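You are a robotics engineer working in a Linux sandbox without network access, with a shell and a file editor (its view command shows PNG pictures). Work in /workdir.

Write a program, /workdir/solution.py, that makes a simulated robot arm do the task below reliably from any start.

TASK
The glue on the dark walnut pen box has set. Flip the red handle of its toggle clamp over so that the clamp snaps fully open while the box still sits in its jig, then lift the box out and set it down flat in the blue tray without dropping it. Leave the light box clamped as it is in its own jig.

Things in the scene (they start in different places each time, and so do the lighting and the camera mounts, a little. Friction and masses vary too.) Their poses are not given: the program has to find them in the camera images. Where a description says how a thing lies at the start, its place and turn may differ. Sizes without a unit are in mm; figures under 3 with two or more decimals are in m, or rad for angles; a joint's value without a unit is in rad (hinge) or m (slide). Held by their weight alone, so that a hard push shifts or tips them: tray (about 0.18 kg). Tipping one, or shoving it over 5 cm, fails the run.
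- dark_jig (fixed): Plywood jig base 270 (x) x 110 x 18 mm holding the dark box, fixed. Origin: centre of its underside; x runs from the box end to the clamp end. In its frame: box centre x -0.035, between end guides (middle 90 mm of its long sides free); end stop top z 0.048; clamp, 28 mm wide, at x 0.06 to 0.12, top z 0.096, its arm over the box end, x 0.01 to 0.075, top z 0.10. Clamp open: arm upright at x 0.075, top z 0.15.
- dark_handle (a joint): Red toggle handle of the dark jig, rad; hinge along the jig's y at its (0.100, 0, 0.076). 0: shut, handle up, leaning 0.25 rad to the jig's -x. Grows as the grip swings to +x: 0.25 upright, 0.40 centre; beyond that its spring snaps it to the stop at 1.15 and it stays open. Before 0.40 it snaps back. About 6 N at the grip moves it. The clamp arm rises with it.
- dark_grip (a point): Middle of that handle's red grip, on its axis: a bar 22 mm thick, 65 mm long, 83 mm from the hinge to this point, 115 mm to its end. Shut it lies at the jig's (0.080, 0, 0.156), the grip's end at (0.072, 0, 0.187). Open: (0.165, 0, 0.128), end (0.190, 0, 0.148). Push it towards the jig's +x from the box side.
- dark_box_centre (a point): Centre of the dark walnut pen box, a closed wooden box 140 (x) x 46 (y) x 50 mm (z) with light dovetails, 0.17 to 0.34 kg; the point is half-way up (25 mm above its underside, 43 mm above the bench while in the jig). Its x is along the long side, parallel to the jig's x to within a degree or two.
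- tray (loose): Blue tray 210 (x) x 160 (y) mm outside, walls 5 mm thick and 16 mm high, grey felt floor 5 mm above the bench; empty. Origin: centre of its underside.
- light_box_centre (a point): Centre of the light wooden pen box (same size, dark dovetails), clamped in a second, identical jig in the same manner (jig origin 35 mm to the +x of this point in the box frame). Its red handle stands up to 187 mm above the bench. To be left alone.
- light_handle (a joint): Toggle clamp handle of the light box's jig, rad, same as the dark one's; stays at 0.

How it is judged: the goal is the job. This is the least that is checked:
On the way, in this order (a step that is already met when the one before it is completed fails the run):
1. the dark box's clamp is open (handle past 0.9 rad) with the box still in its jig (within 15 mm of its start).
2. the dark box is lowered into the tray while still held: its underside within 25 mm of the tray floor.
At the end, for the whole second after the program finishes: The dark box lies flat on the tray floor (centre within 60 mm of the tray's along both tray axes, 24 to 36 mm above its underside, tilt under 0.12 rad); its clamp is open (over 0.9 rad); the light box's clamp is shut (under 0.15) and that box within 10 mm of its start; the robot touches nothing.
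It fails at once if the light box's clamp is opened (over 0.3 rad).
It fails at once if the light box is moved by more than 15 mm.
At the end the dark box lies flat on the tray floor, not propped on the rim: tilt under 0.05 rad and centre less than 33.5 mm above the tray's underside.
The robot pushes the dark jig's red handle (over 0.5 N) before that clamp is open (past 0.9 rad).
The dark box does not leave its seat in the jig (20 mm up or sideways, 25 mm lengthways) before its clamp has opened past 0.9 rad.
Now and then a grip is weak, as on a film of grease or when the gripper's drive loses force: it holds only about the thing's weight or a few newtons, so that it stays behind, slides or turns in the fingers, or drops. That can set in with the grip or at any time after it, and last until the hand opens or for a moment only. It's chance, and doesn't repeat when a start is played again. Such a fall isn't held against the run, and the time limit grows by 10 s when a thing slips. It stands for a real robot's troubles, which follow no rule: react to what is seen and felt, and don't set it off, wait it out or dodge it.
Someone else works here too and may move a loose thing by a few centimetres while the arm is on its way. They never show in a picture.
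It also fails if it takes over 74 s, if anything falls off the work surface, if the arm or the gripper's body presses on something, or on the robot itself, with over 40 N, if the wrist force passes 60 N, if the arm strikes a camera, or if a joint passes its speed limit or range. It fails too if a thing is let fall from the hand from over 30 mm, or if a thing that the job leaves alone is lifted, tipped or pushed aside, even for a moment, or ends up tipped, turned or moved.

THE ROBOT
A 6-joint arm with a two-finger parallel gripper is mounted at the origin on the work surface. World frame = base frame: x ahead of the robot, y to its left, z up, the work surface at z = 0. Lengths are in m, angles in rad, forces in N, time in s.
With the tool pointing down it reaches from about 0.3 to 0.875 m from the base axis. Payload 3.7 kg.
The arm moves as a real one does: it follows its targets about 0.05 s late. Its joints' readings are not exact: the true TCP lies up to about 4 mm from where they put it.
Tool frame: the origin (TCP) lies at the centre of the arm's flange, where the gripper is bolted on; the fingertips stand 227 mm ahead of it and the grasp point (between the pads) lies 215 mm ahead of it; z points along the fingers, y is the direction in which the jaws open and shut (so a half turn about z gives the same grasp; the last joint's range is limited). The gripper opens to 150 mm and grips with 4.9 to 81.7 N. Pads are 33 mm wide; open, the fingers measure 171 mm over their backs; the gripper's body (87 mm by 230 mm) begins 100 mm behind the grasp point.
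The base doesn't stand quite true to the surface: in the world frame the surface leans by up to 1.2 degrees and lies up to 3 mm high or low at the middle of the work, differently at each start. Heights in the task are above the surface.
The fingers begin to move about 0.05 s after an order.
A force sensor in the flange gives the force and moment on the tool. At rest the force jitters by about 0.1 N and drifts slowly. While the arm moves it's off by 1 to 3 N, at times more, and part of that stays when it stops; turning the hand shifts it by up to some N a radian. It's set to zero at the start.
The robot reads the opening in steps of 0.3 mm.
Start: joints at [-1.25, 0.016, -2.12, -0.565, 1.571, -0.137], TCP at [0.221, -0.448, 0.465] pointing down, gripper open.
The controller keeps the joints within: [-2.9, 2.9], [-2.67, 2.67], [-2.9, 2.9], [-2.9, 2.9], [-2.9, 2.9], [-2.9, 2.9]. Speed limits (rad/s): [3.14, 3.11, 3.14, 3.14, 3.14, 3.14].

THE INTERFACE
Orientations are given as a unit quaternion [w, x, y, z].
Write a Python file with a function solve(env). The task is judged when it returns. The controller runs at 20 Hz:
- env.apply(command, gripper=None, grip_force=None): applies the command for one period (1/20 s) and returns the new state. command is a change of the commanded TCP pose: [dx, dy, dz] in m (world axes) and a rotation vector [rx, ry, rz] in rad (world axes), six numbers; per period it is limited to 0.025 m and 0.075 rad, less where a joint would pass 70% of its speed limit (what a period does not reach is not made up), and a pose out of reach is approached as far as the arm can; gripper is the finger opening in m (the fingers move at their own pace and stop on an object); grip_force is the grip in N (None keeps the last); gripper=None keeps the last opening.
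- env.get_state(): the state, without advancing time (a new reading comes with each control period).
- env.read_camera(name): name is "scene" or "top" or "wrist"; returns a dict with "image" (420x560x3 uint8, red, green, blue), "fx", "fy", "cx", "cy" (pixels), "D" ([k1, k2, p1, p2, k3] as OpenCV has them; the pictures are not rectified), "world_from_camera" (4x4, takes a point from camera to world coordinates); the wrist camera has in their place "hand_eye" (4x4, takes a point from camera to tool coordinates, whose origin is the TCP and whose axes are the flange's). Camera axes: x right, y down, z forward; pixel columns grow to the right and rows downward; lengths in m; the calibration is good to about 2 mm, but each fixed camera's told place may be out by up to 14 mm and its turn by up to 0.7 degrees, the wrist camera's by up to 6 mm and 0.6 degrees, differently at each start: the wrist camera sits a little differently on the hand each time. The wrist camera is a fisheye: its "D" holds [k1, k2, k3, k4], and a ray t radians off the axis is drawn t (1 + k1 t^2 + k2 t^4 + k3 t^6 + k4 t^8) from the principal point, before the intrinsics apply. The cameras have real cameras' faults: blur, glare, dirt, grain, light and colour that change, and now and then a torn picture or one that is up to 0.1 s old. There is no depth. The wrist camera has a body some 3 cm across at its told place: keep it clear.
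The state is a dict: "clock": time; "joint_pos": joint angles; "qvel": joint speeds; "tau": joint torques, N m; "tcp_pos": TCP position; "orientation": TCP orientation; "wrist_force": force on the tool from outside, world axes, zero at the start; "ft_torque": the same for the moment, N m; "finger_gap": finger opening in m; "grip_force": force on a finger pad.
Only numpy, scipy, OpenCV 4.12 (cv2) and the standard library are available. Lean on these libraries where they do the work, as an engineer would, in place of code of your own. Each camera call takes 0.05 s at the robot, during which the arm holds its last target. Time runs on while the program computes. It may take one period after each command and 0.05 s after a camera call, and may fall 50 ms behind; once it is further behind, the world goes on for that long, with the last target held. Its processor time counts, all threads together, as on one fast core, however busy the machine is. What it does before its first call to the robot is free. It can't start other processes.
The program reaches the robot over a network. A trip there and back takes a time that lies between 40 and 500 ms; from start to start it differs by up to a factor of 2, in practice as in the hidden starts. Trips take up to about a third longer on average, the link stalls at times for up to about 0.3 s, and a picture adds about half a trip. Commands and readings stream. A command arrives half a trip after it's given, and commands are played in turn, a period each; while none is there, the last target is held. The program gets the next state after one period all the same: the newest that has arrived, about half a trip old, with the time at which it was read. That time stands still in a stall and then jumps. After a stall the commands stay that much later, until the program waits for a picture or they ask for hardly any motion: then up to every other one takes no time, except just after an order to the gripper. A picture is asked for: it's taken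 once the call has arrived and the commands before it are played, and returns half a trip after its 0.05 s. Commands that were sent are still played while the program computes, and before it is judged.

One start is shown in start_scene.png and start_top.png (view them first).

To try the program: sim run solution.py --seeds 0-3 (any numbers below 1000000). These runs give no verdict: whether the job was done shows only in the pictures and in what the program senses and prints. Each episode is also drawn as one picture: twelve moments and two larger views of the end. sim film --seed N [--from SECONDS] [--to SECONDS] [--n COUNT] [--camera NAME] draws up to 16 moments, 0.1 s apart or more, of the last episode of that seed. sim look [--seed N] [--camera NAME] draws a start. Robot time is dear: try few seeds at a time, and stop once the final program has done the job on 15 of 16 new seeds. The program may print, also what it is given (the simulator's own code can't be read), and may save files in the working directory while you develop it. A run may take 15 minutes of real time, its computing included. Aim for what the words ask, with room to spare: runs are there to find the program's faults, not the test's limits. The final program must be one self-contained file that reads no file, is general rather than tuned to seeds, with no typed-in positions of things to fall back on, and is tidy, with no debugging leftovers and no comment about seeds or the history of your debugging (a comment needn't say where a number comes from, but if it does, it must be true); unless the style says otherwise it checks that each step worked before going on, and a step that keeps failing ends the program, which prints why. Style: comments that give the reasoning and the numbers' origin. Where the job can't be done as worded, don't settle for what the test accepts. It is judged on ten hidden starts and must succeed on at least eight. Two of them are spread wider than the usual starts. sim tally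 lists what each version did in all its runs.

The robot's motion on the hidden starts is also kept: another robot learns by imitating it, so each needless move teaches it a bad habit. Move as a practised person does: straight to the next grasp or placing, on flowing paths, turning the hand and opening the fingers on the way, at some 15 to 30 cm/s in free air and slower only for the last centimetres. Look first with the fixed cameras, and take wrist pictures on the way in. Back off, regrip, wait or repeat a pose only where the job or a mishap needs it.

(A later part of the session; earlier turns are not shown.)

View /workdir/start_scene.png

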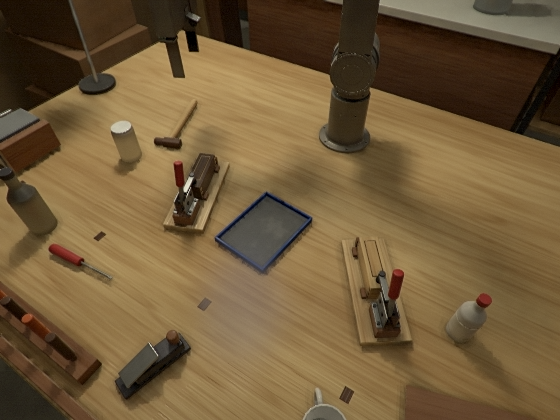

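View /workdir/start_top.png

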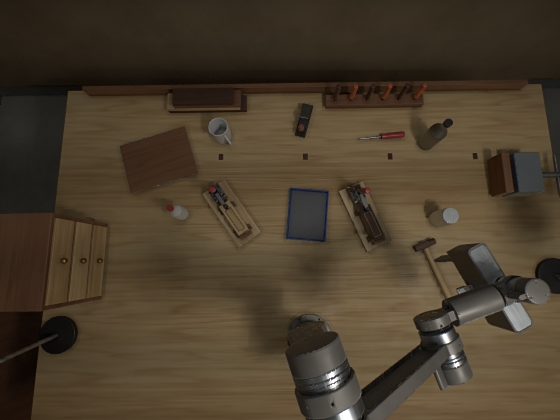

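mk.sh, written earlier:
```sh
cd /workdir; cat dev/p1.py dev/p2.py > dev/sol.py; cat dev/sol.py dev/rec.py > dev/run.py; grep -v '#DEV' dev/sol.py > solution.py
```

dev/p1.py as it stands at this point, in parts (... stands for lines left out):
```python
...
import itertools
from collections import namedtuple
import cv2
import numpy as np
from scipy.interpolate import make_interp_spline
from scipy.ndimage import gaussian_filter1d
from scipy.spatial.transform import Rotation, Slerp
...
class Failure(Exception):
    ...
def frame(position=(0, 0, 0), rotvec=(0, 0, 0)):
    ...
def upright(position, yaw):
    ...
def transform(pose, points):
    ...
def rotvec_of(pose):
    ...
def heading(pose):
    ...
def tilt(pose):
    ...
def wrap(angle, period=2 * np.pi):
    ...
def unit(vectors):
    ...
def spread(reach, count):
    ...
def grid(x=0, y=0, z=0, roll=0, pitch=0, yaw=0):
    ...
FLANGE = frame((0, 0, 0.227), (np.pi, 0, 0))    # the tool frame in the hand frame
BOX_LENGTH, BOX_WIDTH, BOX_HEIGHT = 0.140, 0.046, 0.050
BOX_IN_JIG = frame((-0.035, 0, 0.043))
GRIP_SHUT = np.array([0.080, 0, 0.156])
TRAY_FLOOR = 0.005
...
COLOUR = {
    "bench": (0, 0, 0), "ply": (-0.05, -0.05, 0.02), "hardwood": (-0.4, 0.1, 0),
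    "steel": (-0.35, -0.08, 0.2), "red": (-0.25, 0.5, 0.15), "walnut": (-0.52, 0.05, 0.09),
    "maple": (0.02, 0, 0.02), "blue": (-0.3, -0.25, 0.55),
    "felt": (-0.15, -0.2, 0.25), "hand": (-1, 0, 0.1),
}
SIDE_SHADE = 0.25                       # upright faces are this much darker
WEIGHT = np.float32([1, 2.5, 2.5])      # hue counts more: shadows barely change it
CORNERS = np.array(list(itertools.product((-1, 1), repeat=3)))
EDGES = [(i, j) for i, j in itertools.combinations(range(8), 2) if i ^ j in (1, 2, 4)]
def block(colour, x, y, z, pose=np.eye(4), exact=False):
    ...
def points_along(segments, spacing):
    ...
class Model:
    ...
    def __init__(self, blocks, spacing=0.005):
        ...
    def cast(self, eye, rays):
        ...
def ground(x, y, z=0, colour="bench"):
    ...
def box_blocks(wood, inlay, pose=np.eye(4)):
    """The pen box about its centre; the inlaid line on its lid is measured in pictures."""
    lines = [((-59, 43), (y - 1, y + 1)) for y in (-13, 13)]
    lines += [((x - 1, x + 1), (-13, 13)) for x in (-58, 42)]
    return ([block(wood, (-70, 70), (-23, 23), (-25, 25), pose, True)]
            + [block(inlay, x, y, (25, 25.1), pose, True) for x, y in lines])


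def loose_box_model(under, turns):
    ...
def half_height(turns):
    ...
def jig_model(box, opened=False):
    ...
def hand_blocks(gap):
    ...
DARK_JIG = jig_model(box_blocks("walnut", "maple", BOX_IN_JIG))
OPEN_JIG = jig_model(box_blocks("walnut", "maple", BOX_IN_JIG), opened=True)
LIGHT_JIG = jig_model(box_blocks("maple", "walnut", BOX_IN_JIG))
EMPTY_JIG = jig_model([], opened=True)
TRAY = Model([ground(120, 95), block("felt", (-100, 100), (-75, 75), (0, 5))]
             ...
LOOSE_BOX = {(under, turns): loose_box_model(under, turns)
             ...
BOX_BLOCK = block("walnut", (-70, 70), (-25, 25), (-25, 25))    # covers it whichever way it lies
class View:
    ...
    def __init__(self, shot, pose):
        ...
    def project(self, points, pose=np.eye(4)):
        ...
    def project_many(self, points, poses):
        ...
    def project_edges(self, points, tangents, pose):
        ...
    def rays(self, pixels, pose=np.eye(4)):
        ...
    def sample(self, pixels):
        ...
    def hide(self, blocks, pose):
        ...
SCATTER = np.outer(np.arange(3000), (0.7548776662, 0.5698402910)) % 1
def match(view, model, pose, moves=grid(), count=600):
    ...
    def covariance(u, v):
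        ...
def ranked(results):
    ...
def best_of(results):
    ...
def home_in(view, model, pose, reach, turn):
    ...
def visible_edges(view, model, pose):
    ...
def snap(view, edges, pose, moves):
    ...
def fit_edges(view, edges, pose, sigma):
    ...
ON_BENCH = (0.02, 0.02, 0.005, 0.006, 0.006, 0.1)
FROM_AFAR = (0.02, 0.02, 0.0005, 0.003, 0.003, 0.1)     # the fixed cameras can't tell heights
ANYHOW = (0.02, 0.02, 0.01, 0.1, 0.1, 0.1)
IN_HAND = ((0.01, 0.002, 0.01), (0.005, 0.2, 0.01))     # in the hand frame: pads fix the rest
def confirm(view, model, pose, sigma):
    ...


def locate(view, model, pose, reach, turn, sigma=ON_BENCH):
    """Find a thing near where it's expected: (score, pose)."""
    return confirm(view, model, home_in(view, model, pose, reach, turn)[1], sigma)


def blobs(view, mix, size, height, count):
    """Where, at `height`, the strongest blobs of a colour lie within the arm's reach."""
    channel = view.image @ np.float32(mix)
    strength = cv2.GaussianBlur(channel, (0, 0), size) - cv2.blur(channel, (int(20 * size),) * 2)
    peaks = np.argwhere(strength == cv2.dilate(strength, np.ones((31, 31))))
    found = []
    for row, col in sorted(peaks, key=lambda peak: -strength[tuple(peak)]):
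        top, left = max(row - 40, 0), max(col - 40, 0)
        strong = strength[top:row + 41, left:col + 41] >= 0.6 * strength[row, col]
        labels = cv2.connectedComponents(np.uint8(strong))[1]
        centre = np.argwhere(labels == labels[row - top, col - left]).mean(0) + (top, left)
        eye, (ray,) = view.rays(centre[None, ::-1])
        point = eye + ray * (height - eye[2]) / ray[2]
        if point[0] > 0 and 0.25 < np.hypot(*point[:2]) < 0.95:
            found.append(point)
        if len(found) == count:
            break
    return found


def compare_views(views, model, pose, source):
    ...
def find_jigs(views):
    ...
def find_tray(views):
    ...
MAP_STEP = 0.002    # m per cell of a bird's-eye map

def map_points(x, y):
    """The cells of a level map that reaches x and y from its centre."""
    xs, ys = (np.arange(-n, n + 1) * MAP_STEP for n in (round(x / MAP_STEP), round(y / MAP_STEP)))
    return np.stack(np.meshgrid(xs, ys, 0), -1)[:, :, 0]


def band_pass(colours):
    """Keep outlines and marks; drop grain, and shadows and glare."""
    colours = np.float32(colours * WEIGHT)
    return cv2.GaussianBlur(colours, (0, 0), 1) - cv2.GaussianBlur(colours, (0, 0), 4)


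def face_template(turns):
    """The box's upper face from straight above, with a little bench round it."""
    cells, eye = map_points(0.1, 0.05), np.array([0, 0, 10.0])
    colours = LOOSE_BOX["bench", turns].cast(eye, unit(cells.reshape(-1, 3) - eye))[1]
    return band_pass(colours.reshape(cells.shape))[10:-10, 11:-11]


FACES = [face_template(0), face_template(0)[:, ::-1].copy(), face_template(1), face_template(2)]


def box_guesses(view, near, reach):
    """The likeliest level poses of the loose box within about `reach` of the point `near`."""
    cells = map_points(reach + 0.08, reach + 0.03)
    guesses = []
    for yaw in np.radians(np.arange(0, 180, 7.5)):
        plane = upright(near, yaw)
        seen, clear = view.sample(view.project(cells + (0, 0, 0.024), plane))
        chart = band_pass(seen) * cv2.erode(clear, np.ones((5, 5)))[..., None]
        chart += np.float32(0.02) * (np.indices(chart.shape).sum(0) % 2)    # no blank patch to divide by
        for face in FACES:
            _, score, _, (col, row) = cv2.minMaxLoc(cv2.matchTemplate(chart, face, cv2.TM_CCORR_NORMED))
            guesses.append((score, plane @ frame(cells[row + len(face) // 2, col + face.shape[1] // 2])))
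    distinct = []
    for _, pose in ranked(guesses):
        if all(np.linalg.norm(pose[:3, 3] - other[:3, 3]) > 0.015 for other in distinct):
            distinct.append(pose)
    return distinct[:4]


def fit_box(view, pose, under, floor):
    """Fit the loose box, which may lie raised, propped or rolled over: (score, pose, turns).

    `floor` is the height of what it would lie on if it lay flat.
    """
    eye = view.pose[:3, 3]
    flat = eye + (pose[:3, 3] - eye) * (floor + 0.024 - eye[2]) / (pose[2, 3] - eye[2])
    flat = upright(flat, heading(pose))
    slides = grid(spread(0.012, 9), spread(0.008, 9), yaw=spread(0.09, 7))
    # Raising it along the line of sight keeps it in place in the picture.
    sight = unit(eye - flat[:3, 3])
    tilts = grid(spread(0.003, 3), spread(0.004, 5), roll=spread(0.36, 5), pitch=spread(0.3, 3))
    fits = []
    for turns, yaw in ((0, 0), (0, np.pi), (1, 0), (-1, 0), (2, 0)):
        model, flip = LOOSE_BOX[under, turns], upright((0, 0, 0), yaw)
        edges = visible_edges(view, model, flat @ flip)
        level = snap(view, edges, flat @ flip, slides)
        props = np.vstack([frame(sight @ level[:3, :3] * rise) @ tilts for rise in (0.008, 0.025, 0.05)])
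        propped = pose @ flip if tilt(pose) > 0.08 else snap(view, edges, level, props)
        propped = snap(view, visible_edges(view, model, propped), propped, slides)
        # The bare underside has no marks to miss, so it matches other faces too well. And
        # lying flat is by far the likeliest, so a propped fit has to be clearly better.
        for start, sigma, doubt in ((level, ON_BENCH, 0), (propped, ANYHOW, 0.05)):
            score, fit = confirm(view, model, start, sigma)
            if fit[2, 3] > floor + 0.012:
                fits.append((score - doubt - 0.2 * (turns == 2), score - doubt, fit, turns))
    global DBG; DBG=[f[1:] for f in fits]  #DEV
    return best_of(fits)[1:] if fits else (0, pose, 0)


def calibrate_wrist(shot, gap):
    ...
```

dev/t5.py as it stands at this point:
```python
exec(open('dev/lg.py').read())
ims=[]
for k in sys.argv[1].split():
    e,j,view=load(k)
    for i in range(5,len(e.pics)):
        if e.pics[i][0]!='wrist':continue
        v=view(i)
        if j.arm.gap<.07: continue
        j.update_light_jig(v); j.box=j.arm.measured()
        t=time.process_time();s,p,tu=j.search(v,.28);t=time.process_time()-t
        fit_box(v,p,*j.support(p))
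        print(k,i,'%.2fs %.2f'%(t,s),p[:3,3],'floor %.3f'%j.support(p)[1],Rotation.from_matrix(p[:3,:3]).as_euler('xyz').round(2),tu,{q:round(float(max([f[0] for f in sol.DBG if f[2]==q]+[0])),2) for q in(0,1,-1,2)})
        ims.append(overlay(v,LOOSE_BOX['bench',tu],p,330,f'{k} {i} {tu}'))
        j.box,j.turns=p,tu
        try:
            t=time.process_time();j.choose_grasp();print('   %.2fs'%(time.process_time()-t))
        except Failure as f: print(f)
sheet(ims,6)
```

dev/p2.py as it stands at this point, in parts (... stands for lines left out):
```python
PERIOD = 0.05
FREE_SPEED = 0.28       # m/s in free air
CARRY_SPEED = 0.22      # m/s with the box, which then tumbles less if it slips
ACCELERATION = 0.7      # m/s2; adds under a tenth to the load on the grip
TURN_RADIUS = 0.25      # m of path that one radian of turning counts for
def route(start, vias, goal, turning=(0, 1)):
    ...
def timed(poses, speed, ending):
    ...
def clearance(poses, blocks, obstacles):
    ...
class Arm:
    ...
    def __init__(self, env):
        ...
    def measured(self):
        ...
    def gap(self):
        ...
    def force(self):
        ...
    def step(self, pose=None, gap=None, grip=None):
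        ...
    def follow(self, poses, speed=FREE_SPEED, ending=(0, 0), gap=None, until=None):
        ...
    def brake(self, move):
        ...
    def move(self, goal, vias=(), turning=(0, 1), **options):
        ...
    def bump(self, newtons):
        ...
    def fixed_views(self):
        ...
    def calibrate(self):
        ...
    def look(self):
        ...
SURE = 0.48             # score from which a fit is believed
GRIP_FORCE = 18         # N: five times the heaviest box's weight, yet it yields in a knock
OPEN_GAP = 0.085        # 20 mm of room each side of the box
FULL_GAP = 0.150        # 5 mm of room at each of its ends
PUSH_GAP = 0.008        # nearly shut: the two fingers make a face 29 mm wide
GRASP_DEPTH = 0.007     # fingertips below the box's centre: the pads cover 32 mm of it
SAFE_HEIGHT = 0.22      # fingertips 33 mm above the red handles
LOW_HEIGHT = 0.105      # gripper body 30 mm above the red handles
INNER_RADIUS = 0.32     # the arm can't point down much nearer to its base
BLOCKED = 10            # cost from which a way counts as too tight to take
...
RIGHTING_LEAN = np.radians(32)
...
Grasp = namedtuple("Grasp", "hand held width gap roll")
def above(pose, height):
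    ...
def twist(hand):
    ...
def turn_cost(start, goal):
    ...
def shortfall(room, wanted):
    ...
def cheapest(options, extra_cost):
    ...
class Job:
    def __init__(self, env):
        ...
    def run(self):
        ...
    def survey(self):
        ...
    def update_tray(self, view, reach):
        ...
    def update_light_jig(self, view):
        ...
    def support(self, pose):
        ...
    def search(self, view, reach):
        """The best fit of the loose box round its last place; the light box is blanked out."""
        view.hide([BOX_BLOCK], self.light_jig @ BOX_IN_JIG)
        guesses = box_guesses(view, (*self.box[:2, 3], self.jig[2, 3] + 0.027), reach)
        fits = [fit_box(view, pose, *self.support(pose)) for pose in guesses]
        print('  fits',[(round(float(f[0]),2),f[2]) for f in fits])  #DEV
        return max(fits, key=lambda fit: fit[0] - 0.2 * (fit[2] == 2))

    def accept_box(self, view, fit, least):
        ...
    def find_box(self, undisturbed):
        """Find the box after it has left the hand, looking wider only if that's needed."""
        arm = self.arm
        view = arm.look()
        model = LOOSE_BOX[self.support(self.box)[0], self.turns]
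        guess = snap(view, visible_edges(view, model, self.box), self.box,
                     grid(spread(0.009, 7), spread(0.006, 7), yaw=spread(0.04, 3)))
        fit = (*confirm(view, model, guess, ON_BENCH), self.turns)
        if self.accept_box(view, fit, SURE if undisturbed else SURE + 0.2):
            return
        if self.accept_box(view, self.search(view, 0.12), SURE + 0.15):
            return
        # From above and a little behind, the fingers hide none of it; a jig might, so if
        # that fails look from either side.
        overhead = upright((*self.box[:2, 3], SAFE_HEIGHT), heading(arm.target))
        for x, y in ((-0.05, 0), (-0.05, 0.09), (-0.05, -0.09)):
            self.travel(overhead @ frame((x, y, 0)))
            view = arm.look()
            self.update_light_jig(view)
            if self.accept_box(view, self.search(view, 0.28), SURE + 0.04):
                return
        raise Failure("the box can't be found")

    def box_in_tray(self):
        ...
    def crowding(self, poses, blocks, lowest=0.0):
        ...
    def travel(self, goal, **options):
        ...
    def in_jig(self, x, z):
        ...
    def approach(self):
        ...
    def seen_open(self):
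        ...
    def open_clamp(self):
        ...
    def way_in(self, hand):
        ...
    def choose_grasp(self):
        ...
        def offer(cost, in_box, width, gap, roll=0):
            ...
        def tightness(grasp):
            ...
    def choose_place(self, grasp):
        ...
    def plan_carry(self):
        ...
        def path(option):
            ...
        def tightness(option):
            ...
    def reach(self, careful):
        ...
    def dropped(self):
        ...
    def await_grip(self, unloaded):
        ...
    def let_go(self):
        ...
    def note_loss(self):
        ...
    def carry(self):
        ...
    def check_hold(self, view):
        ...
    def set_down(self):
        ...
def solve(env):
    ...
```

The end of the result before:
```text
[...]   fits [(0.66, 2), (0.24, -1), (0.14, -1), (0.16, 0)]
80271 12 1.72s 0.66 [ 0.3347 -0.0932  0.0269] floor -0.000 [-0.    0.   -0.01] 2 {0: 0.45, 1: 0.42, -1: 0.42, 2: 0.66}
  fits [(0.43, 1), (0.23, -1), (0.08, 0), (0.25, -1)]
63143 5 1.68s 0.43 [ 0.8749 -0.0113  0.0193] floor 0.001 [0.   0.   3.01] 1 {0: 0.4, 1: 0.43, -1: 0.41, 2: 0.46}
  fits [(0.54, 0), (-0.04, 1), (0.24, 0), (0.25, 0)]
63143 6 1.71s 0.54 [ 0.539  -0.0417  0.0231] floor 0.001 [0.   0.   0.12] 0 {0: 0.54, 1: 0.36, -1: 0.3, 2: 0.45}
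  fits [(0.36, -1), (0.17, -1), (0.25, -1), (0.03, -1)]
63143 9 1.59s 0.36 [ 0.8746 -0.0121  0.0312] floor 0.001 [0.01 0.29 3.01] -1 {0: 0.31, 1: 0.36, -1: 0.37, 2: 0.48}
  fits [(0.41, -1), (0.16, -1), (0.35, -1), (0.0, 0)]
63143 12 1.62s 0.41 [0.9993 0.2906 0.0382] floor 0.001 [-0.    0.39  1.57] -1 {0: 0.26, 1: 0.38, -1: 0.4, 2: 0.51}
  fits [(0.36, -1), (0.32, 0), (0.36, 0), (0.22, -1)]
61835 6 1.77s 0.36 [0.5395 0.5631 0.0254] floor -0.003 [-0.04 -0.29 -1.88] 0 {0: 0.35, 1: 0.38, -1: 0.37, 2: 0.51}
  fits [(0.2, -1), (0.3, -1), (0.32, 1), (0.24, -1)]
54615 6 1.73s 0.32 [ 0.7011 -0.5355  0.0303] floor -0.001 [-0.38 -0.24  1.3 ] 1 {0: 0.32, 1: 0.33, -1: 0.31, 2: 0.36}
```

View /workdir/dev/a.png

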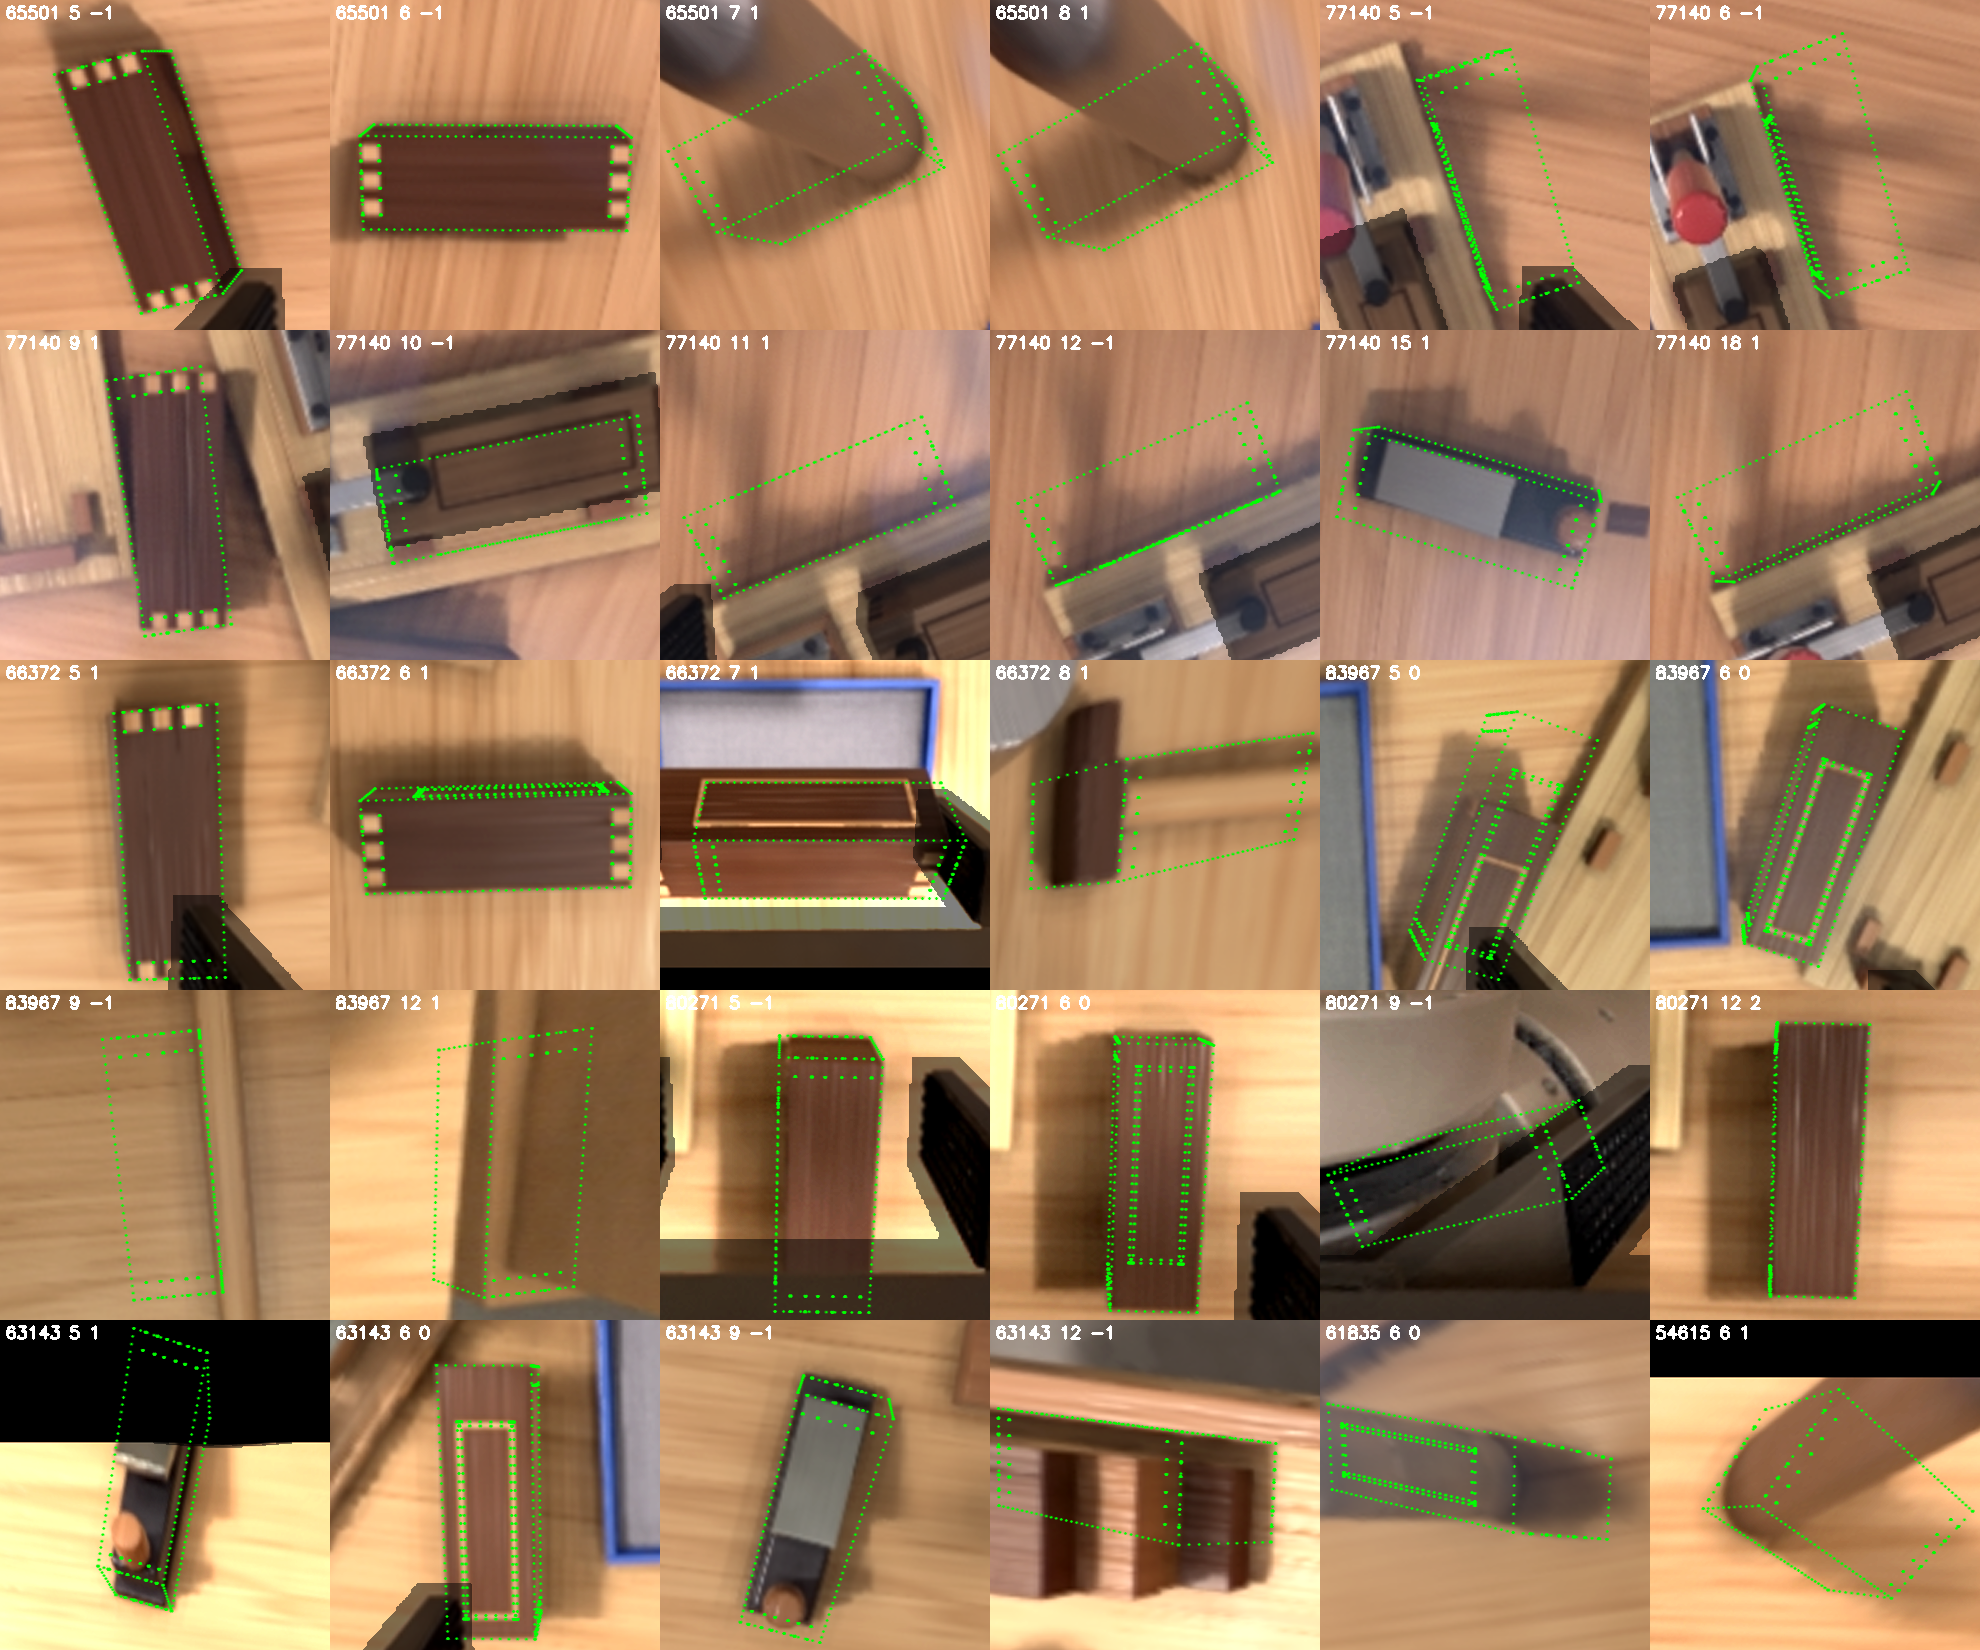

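```bash
cd /workdir; python3 - <<'E'
s=open('dev/p1.py').read()
def rep(a,b):
    global s
    assert a in s,a
    s=s.replace(a,b)
rep('''    """The pen box about its centre; the inlaid line on its lid is measured in pictures."""
    lines = [((-59, 43), (y - 1, y + 1)) for y in (-13, 13)]
    lines += [((x - 1, x + 1), (-13, 13)) for x in (-58, 42)]''','''    """The pen box about its centre, with the line inlaid in its lid as it looks in pictures."""
    lines = [((-59, 43), (y - 1.4, y + 1.4)) for y in (-13, 13)]
    lines += [((x - 1.4, x + 1.4), (-13, 13)) for x in (-58, 42)]''')
rep('''    """Keep outlines and marks; drop grain, and shadows and glare."""
    colours = np.float32(colours * WEIGHT)
    return cv2.GaussianBlur(colours, (0, 0), 1) - cv2.GaussianBlur(colours, (0, 0), 4)''','''    """Keep outlines and marks, strong or faint alike; drop grain, shadows and glare."""
    light = np.float32(colours[..., 0])
    return np.tanh(10 * (cv2.GaussianBlur(light, (0, 0), 0.8) - cv2.GaussianBlur(light, (0, 0), 3)))''')
rep('''np.ones((5, 5)))[..., None]
        chart += np.float32(0.02) * (np.indices(chart.shape).sum(0) % 2)    # no blank patch to divide by
        for face in FACES:
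            _, score, _, (col, row) = cv2.minMaxLoc(cv2.matchTemplate(chart, face, cv2.TM_CCORR_NORMED))
            guesses.append((score, plane''','''np.ones((5, 5)))
        for face in FACES:
            _, score, _, (col, row) = cv2.minMaxLoc(cv2.matchTemplate(chart, face, cv2.TM_CCORR))
            guesses.append((score / np.linalg.norm(face), plane''')
open('dev/p1.py','w').write(s)
E
sh dev/mk.sh
cat > dev/t6.py <<'E'
exec(open('dev/lg.py').read())
ims=[]
for k,idx in {'65501':(5,6,8),'77140':(5,6,9,10,12),'66372':(5,6,8),'83967':(5,6,9),'80271':(5,6,12),'63143':(5,6,9),'61835':(6,),'54615':(6,),'37091':(6,),'58376':(6,)}.items():
    e,j,view=load(k)
    for i in idx:
        v=view(i); j.update_light_jig(v); j.box=j.arm.measured()
        t=time.process_time();s,p,tu=j.search(v,.28);t=time.process_time()-t
        n=match(v,LOOSE_BOX[j.support(p)[0],tu],p,count=1000)[0]
        print(k,i,'%.2fs %.2f ncc %.2f'%(t,s,n),p[:3,3],Rotation.from_matrix(p[:3,:3]).as_euler('xyz').round(2),tu)
        ims.append(overlay(v,LOOSE_BOX['bench',tu],p,280,f'{k} {i} {tu}'))
sheet(ims,6)
E
export OMP_NUM_THREADS=1 OPENBLAS_NUM_THREADS=1; python3 dev/t6.py | grep -v survey | paste - -
```

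View /workdir/dev/a.png

```text
  fits [(0.02, 1), (0.1, -1), (0.17, -1), (0.24, -1)]	65501 5 1.13s 0.24 ncc 0.04 [ 0.5753 -0.4116  0.028 ] [0.   0.   3.04] -1
  fits [(0.1, -1), (0.38, 1), (0.09, -1), (0.01, 1)]	65501 6 1.13s 0.38 ncc 0.46 [0.8593 0.008  0.0189] [0.   0.   2.93] 1
  fits [(0.15, 1), (0.88, 0), (0.21, -1), (0.18, -1)]	65501 8 0.97s 0.88 ncc 0.87 [ 0.5851 -0.3231  0.0287] [ 0.  -0.  -0.1] 0
  fits [(0.26, 1), (0.35, -1), (0.17, -1), (0.1, -1)]	77140 5 0.97s 0.35 ncc 0.38 [0.4425 0.1755 0.0256] [-0.    0.    0.57] -1
  fits [(0.45, -1), (0.24, -1), (0.22, -1), (0.22, -1)]	77140 6 0.99s 0.45 ncc 0.52 [0.4395 0.1745 0.03  ] [-0.   -0.    0.55] -1
  fits [(0.41, 1), (0.31, -1), (0.62, 1), (0.23, 1)]	77140 9 0.93s 0.62 ncc 0.60 [0.4287 0.1998 0.0271] [ 0.   -0.    0.34] 1
  fits [(0.36, -1), (0.21, -1), (0.21, 0), (0.1, 0)]	77140 10 1.02s 0.36 ncc 0.38 [0.436  0.1808 0.0252] [ 0.   -0.    0.45] -1
  fits [(0.26, 0), (0.26, 1), (0.18, -1), (0.15, 1)]	77140 12 1.04s 0.26 ncc 0.37 [0.4511 0.183  0.019 ] [-0.    0.   -2.62] 0
  fits [(0.08, 1), (0.12, 0), (0.22, 0), (0.29, 0)]	66372 5 1.14s 0.29 ncc 0.33 [0.5116 0.2042 0.0442] [ 0.01  0.   -0.04] 0
  fits [(0.24, -1), (0.33, 1), (0.45, -1), (0.69, 1)]	66372 6 1.11s 0.69 ncc 0.61 [0.4101 0.0598 0.024 ] [-0.    0.    0.03] 1
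  fits [(0.78, 0), (0.23, -1), (0.43, 1), (0.27, -1)]	66372 8 1.15s 0.78 ncc 0.73 [ 0.5534 -0.312   0.0254] [-0.01 -0.   -0.07] 0
  fits [(0.16, -1), (0.28, -1), (0.12, 0), (0.15, -1)]	83967 5 1.25s 0.28 ncc 0.29 [ 0.5842 -0.2801  0.052 ] [ 0.1  -0.04  2.64] -1
  fits [(0.23, 1), (0.52, 0), (0.12, 0), (0.22, 1)]	83967 6 1.10s 0.52 ncc 0.24 [ 0.4906 -0.1901  0.0227] [-0.   -0.   -0.38] 0
  fits [(0.12, -1), (0.24, -1), (0.19, 1), (0.15, 1)]	83967 9 1.14s 0.24 ncc 0.33 [ 0.3258 -0.5036  0.0229] [0.   0.   1.66] -1
  fits [(0.09, 1), (0.08, 1), (-0.03, 1), (0.02, 1)]	80271 5 1.39s 0.09 ncc -0.03 [ 0.6003 -0.296   0.0308] [-0. -0.  0.] 1
  fits [(0.06, 1), (0.08, 1), (0.43, 0), (0.21, 1)]	80271 6 1.30s 0.43 ncc 0.45 [ 0.3305 -0.0932  0.0168] [-0.   -0.    3.13] 0
  fits [(-0.0, 1), (-0.0, 1), (0.03, 1), (0.66, 2)]	80271 12 1.29s 0.66 ncc 0.51 [ 0.3347 -0.0932  0.0269] [-0.    0.   -0.01] 2
  fits [(0.38, -1), (0.44, 1), (0.15, -1), (0.27, 1)]	63143 5 1.12s 0.44 ncc 0.51 [ 0.8749 -0.0113  0.0192] [0.   0.   3.01] 1
  fits [(0.64, 0), (0.61, 0), (0.27, 0), (0.37, 1)]	63143 6 0.98s 0.64 ncc 0.44 [ 0.5389 -0.0416  0.0227] [ 0.   -0.    0.12] 0
  fits [(0.36, -1), (0.22, 0), (0.16, 0), (0.24, 1)]	63143 9 1.10s 0.36 ncc 0.39 [ 0.8745 -0.0121  0.0313] [0.01 0.29 3.01] -1
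  fits [(0.79, 0), (0.84, 0), (0.16, -1), (0.1, 1)]	61835 6 1.04s 0.84 ncc 0.76 [0.3906 0.2879 0.0294] [-0.   -0.   -0.15] 0
  fits [(0.3, -1), (0.89, 0), (0.86, 0), (0.14, 1)]	54615 6 0.98s 0.89 ncc 0.86 [ 0.4721 -0.2551  0.0234] [-0.   -0.01  0.01] 0
  fits [(0.88, 0), (0.86, 0), (0.86, 0), (0.18, 1)]	37091 6 0.99s 0.88 ncc 0.85 [ 0.5454 -0.2979  0.0245] [-0.   -0.   -0.09] 0
  fits [(0.83, 0), (0.21, -1), (0.24, -1), (0.07, 0)]	58376 6 1.24s 0.83 ncc 0.74 [ 0.5731 -0.0114  0.0311] [-0.  -0.  -0.1] 0
```

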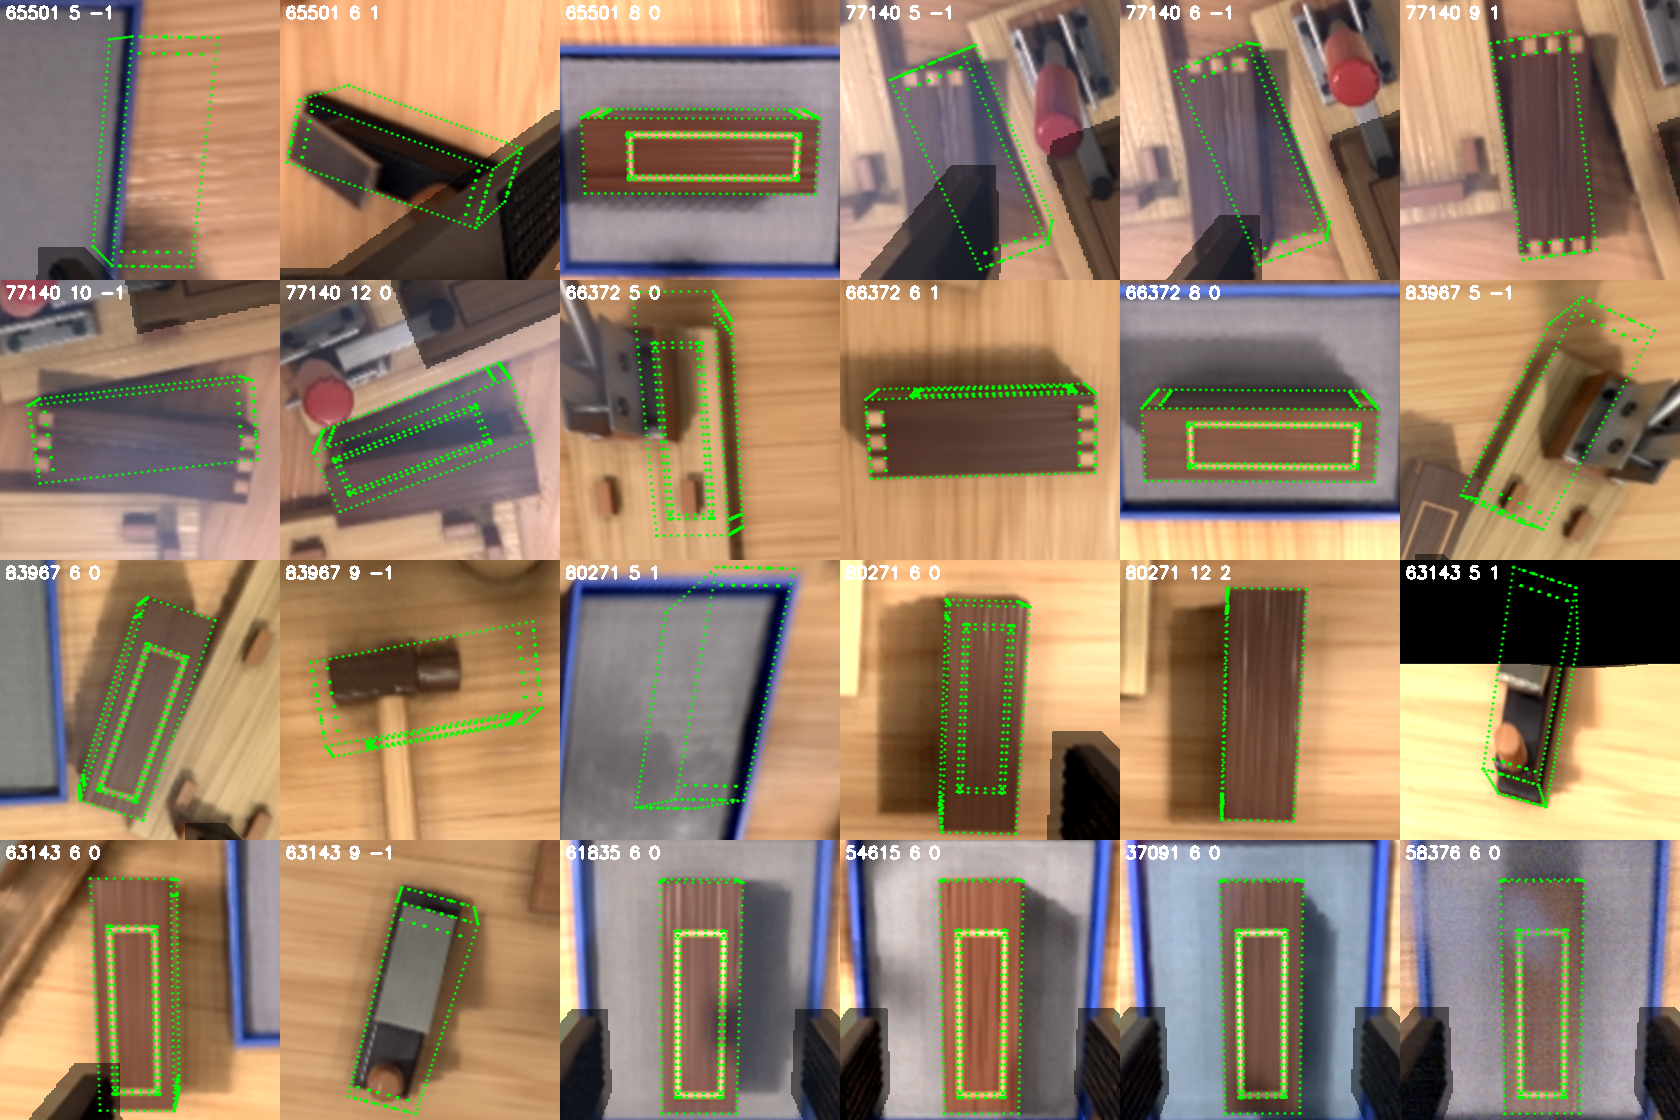

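```bash
cd /workdir; cat > dev/t7.py <<'E'
exec(open('dev/lg.py').read())
T={'65501':{5:(.59,-.109,.165),6:(.59,-.109,.165),8:(.585,-.323,-.1)},'77140':{5:(.43,.195,.22),6:(.43,.195,.22),9:(.43,.195,.22),10:(.43,.195,.22)},'66372':{5:(.408,.058,.03),6:(.41,.06,.03),8:(.553,-.312,-.07)},'83967':{5:(.49,-.19,-.38),6:(.49,-.19,-.38)},'80271':{5:(.333,-.092,0),6:(.333,-.092,0),12:(.333,-.092,0)},'63143':{5:(.539,-.042,.12),6:(.539,-.042,.12)},'61835':{6:(.39,.288,-.15)},'58376':{6:(.573,-.011,-.1)}}
V=[]
for k in T:
    e,j,view=load(k)
    for i,t in T[k].items():
        v=view(i);v.hide([BOX_BLOCK],j.light_jig@BOX_IN_JIG);V.append((v,(*j.arm.measured()[:2,3],j.jig[2,3]+.027),t))
def guesses(view,near,reach,bp,FACES):
    cells = map_points(reach + 0.08, reach + 0.03); G=[]
    for yaw in np.radians(np.arange(0, 180, 7.5)):
        plane = upright(near, yaw)
        seen, clear = view.sample(view.project(cells + (0, 0, 0.024), plane))
        chart = bp(seen) * cv2.erode(clear, np.ones((5, 5)))[...,None]
        for face in FACES:
            _, score, _, (col, row) = cv2.minMaxLoc(cv2.matchTemplate(chart, face, cv2.TM_CCORR))
            G.append((score/np.linalg.norm(face), plane @ frame(cells[row + len(face) // 2, col + face.shape[1] // 2])))
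    D=[]
    for _,p in ranked(G):
        if all(np.linalg.norm(p[:3,3]-o[:3,3])>.015 or abs(wrap(heading(p)-heading(o),np.pi))>.15 for o in D): D.append(p)
    return D
g=lambda a,s:cv2.GaussianBlur(a,(0,0),s)
for w,k1,k2,s2,zm in [(1,10,3,1,0),(.5,10,3,1,0),(1,5,2,1,0),(.5,5,2,1,0),(1,5,2,1,1),(.5,5,2,1,1),(2,5,2,1,1),(1,10,3,1,1),(.25,5,2,1,0)]:
    def bp(c):
        l=np.float32(c[...,0]);f=g(l,.8)
        return np.dstack([np.tanh(k1*(f-g(l,3))),w*np.tanh(k2*(f-cv2.blur(l,(51,51))))])
    F=[]
    for tu in(0,1,2):
        cells, eye = map_points(0.1, 0.05), np.array([0, 0, 10.0])
        f=bp(LOOSE_BOX["bench", tu].cast(eye, unit(cells.reshape(-1, 3) - eye))[1].reshape(cells.shape))[10:-10,11:-11]
        F.append(np.float32(f-zm*f.mean((0,1))))
    F.append(F[0][:,::-1].copy())
    R=[]
    for v,near,t in V:
        D=guesses(v,near,.2,bp,F)
        R.append(next((n for n,p in enumerate(D) if np.hypot(p[0,3]-t[0],p[1,3]-t[1])<.016 and abs(wrap(heading(p)-t[2],np.pi))<.14),99))
    print(w,k1,k2,zm,R)
E
export OMP_NUM_THREADS=1 OPENBLAS_NUM_THREADS=1; python3 dev/t7.py | grep -v survey
```

```text
1 10 3 0 [1, 0, 0, 99, 99, 2, 99, 99, 0, 99, 99, 0, 99, 0, 0, 99, 3, 1, 0]
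0.5 10 3 0 [2, 0, 0, 99, 99, 2, 7, 0, 0, 2, 99, 0, 99, 0, 0, 99, 0, 1, 0]
1 5 2 0 [2, 0, 0, 99, 99, 2, 99, 99, 0, 99, 99, 1, 99, 0, 0, 99, 7, 99, 0]
0.5 5 2 0 [2, 0, 0, 99, 99, 2, 7, 0, 0, 5, 99, 2, 5, 0, 0, 99, 0, 1, 0]
1 5 2 1 [2, 0, 0, 99, 99, 99, 99, 2, 1, 99, 99, 2, 99, 0, 1, 99, 3, 99, 0]
0.5 5 2 1 [3, 2, 0, 99, 99, 2, 99, 99, 3, 3, 99, 2, 99, 1, 0, 99, 0, 99, 0]
2 5 2 1 [1, 1, 1, 99, 99, 2, 99, 5, 2, 99, 99, 99, 99, 0, 3, 99, 9, 99, 0]
1 10 3 1 [2, 1, 0, 99, 99, 99, 99, 2, 1, 99, 99, 2, 99, 0, 0, 99, 1, 99, 0]
0.25 5 2 0 [4, 2, 0, 99, 99, 2, 3, 2, 1, 3, 99, 2, 99, 2, 0, 99, 0, 1, 0]
```

```bash
cd /workdir; python3 - <<'E'
s=open('dev/t7.py').read()
s=s.replace("        for face in FACES:","        E=np.sqrt(cv2.matchTemplate((chart**2).sum(2),np.ones(FACES[0].shape[:2],np.float32),cv2.TM_CCORR)/FACES[0][...,0].size+FL**2)\n        for face in FACES:")
s=s.replace("cv2.TM_CCORR))\n            G","cv2.TM_CCORR)/E)\n            G")
s=s.replace("for w,k1,k2,s2,zm in [(1,10,3,1,0),(.5,10,3,1,0),(1,5,2,1,0),(.5,5,2,1,0),(1,5,2,1,1),(.5,5,2,1,1),(2,5,2,1,1),(1,10,3,1,1),(.25,5,2,1,0)]:","for w,k1,k2,FL,zm in [(.5,10,3,.2,0),(.25,10,3,.2,0),(.5,5,2,.1,0),(.25,5,2,.1,0),(.25,5,2,.03,0),(.1,5,2,.05,0),(.1,2,2,.03,0),(.5,5,2,.1,1),(.5,20,3,.1,0)]:").replace("print(w,k1,k2,zm,R)","print(w,k1,k2,FL,zm,R)")
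open('dev/t7.py','w').write(s)
E
export OMP_NUM_THREADS=1 OPENBLAS_NUM_THREADS=1; python3 dev/t7.py | grep -v survey
```

```text
0.5 10 3 0.2 0 [6, 1, 0, 99, 99, 2, 2, 0, 1, 1, 99, 0, 99, 0, 0, 99, 0, 1, 0]
0.25 10 3 0.2 0 [8, 4, 0, 99, 99, 2, 6, 1, 3, 1, 99, 0, 99, 0, 0, 10, 0, 1, 0]
0.5 5 2 0.1 0 [5, 1, 0, 99, 99, 1, 2, 0, 1, 3, 99, 0, 0, 0, 0, 99, 0, 1, 0]
0.25 5 2 0.1 0 [8, 6, 0, 99, 99, 1, 2, 1, 1, 1, 99, 0, 99, 0, 0, 99, 0, 1, 0]
0.25 5 2 0.03 0 [8, 6, 0, 99, 99, 2, 99, 2, 3, 4, 99, 0, 99, 0, 0, 13, 0, 1, 0]
0.1 5 2 0.05 0 [8, 10, 0, 99, 99, 3, 99, 4, 4, 5, 33, 0, 4, 0, 0, 13, 1, 1, 0]
0.1 2 2 0.03 0 [8, 7, 0, 99, 99, 2, 99, 3, 3, 3, 26, 1, 2, 0, 0, 22, 1, 0, 0]
0.5 5 2 0.1 1 [8, 7, 0, 99, 99, 99, 12, 3, 3, 3, 99, 2, 99, 0, 0, 99, 0, 1, 0]
0.5 20 3 0.1 0 [8, 1, 0, 99, 99, 3, 8, 2, 5, 4, 99, 0, 99, 0, 0, 9, 0, 1, 0]
```

```bash
cd /workdir; python3 - <<'E'
s=open('dev/p1.py').read()
def rep(a,b):
    global s
    assert a in s,a
    s=s.replace(a,b)
a=s.index('def band_pass');b=s.index('def fit_box')
s=s[:a]+'''def band_pass(colours):
    """Brightness at two scales: outlines and marks, and patches the size of the box."""
    light = cv2.GaussianBlur(np.float32(colours[..., 0]), (0, 0), 0.8)
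    return np.dstack([np.tanh(5 * (light - cv2.GaussianBlur(light, (0, 0), 3))),
                      np.tanh(2 * (light - cv2.blur(light, (51, 51)))) / 2])


def face_template(turns):
    """The box's upper face from straight above, with a little bench round it."""
    cells, eye = map_points(0.1, 0.05), np.array([0, 0, 10.0])
    colours = LOOSE_BOX["bench", turns].cast(eye, unit(cells.reshape(-1, 3) - eye))[1]
    face = band_pass(colours.reshape(cells.shape))[10:-10, 11:-11]
    return face / np.linalg.norm(face)


FACES = {turns: face_template(turns) for turns in (0, 1, 2)}


def box_guesses(view, near, reach):
    """The likeliest (level pose, turns) of the loose box within about `reach` of `near`."""
    cells = map_points(reach + 0.08, reach + 0.03)
    height, width, _ = FACES[0].shape
    guesses = []
    for yaw in np.radians(np.arange(0, 180, 7.5)):
        plane = upright(near, yaw)
        seen, clear = view.sample(view.project(cells + (0, 0, 0.024), plane))
        chart = band_pass(seen) * cv2.erode(clear, np.ones((5, 5)))[..., None]
        # Normalised by the contrast under the template, with a floor so bare bench scores low.
        power = cv2.blur((chart ** 2).sum(2), (width, height))
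        contrast = np.sqrt(power[height // 2:-(height // 2), width // 2:-(width // 2)] + 0.01)
        for turns, flip in ((0, 0), (0, np.pi), (1, 0), (2, 0)):    # only the lid is lopsided
            face = cv2.flip(FACES[turns], 1) if flip else FACES[turns]
            _, score, _, (col, row) = cv2.minMaxLoc(cv2.matchTemplate(chart, face, cv2.TM_CCORR) / contrast)
            guesses.append((score, plane @ upright(cells[row + height // 2, col + width // 2], flip), turns))
    return [guess[1:] for guess in ranked(guesses)[:40]]


'''+s[b:]
open('dev/p1.py','w').write(s)
s=open('dev/p2.py').read()
rep('''        guesses = box_guesses(view, (*self.box[:2, 3], self.jig[2, 3] + 0.027), reach)
        fits = [fit_box(view, pose, *self.support(pose)) for pose in guesses]
''','''        quick = []
        for pose, turns in box_guesses(view, (*self.box[:2, 3], self.jig[2, 3] + 0.027), reach):
            score, pose = snap_to(view, LOOSE_BOX[self.support(pose)[0], turns], pose)
            quick.append((score - 0.1 * (turns == 2), pose))
        fits = [fit_box(view, pose, *self.support(pose)) for _, pose in ranked(quick)[:3]]
''')
rep('''        guess = snap(view, visible_edges(view, model, self.box), self.box,
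                     grid(spread(0.009, 7), spread(0.006, 7), yaw=spread(0.04, 3)))
        fit = (*confirm(view, model, guess, ON_BENCH), self.turns)
''','''        fit = (*snap_to(view, model, self.box), self.turns)
''')
open('dev/p2.py','w').write(s)
s=open('dev/p1.py').read()
rep('''def blobs(''','''def snap_to(view, model, pose):
    """Find a thing within 1 cm of where it's expected, by its edges: (score, pose)."""
    moves = grid(spread(0.009, 7), spread(0.006, 7), yaw=spread(0.05, 3))
    return confirm(view, model, snap(view, visible_edges(view, model, pose), pose, moves), ON_BENCH)


def blobs(''')
rep("score - doubt - 0.2 * (turns == 2), score","score - doubt - 0.15 * (turns == 2), score")
open('dev/p1.py','w').write(s)
E
sed -i 's/fit\[0\] - 0.2 \* (fit/fit[0] - 0.15 * (fit/' dev/p2.py; sh dev/mk.sh
export OMP_NUM_THREADS=1 OPENBLAS_NUM_THREADS=1; python3 dev/t6.py | grep -v survey | paste - -
```

```text
  fits [(0.91, 1), (0.91, -1), (0.91, -1)]	65501 5 1.61s 0.91 ncc 0.86 [ 0.5901 -0.1091  0.0201] [-0.   -0.    0.17] -1
  fits [(0.71, -1), (0.71, -1), (0.71, -1)]	65501 6 1.41s 0.71 ncc 0.82 [ 0.5895 -0.1096  0.0221] [ 0.   -0.    0.17] -1
  fits [(0.88, 0), (0.88, 0), (0.88, 0)]	65501 8 1.46s 0.88 ncc 0.87 [ 0.5851 -0.3231  0.0287] [ 0.  -0.  -0.1] 0
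  fits [(0.35, -1), (0.3, 1), (0.26, -1)]	77140 5 1.44s 0.35 ncc 0.38 [0.4425 0.1755 0.0257] [-0.    0.    0.57] -1
  fits [(0.44, -1), (0.49, -1), (0.45, -1)]	77140 6 1.45s 0.49 ncc 0.51 [0.4372 0.1805 0.0648] [-0.33 -0.12  0.19] -1
  fits [(0.62, 1), (0.52, 1), (0.49, -1)]	77140 9 1.46s 0.62 ncc 0.60 [0.4287 0.1998 0.0271] [ 0.   -0.    0.34] 1
  fits [(0.42, 1), (0.54, -1), (0.37, 1)]	77140 10 1.46s 0.54 ncc 0.28 [0.4305 0.1951 0.0218] [-0.   -0.    0.22] -1
  fits [(0.33, -1), (0.32, -1), (0.33, -1)]	77140 12 1.57s 0.33 ncc 0.42 [0.4503 0.1839 0.0234] [-0.    0.   -2.62] -1
  fits [(0.79, 1), (0.79, 1), (0.79, 1)]	66372 5 1.46s 0.79 ncc 0.74 [0.4073 0.0569 0.0236] [-0.13  0.04  0.03] 1
  fits [(0.69, 1), (0.69, 1), (0.67, 1)]	66372 6 1.41s 0.69 ncc 0.61 [0.4101 0.0598 0.024 ] [-0.    0.    0.03] 1
  fits [(0.78, 0), (0.39, 0), (0.39, 0)]	66372 8 1.56s 0.78 ncc 0.73 [ 0.5534 -0.312   0.0254] [-0.01 -0.   -0.07] 0
  fits [(0.36, 1), (0.37, -1), (0.23, 1)]	83967 5 1.49s 0.37 ncc 0.39 [ 0.5253 -0.1795  0.0697] [-0.45  0.4   2.84] -1
  fits [(0.52, 0), (0.52, 0), (0.52, 0)]	83967 6 1.40s 0.52 ncc 0.24 [ 0.4906 -0.1901  0.0227] [-0.   -0.   -0.38] 0
  fits [(0.31, -1), (0.3, 1), (0.3, -1)]	83967 9 1.59s 0.31 ncc 0.44 [ 0.3549 -0.5112  0.0248] [-0.    0.    1.62] -1
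  fits [(0.51, 1), (0.72, 2), (0.72, 2)]	80271 5 1.53s 0.72 ncc 0.56 [ 0.3311 -0.0926  0.0127] [ 0.01 -0.04 -0.  ] 2
  fits [(0.43, 0), (0.43, 0), (0.43, 0)]	80271 6 1.43s 0.43 ncc 0.45 [ 0.3305 -0.0932  0.0168] [-0.   -0.    3.13] 0
  fits [(0.66, 2), (0.66, 2), (0.66, 2)]	80271 12 1.40s 0.66 ncc 0.51 [ 0.3347 -0.0932  0.0269] [-0.    0.   -0.01] 2
  fits [(0.43, -1), (0.44, -1), (0.44, 1)]	63143 5 1.60s 0.44 ncc 0.51 [ 0.8748 -0.0114  0.0195] [-0.   -0.   -0.13] -1
  fits [(0.64, 0), (0.64, 0), (0.44, 1)]	63143 6 1.45s 0.64 ncc 0.44 [ 0.5389 -0.0416  0.0227] [ 0.   -0.    0.12] 0
  fits [(0.35, -1), (0.35, -1), (0.35, 1)]	63143 9 1.39s 0.35 ncc 0.39 [ 0.8746 -0.0121  0.0313] [0.01 0.29 3.01] -1
  fits [(0.84, 0), (0.79, 0), (0.52, 2)]	61835 6 1.42s 0.84 ncc 0.76 [0.3906 0.2879 0.0294] [-0.   -0.   -0.14] 0
  fits [(0.89, 0), (0.84, 0), (0.28, -1)]	54615 6 1.45s 0.89 ncc 0.86 [ 0.4721 -0.2551  0.0234] [-0.   -0.01  0.01] 0
  fits [(0.88, 0), (0.84, 0), (0.46, 1)]	37091 6 1.61s 0.88 ncc 0.85 [ 0.5453 -0.2979  0.0244] [-0.   -0.   -0.09] 0
  fits [(0.82, 0), (0.79, 0), (0.79, 0)]	58376 6 1.46s 0.82 ncc 0.74 [ 0.5731 -0.0114  0.0311] [-0.  -0.  -0.1] 0
```

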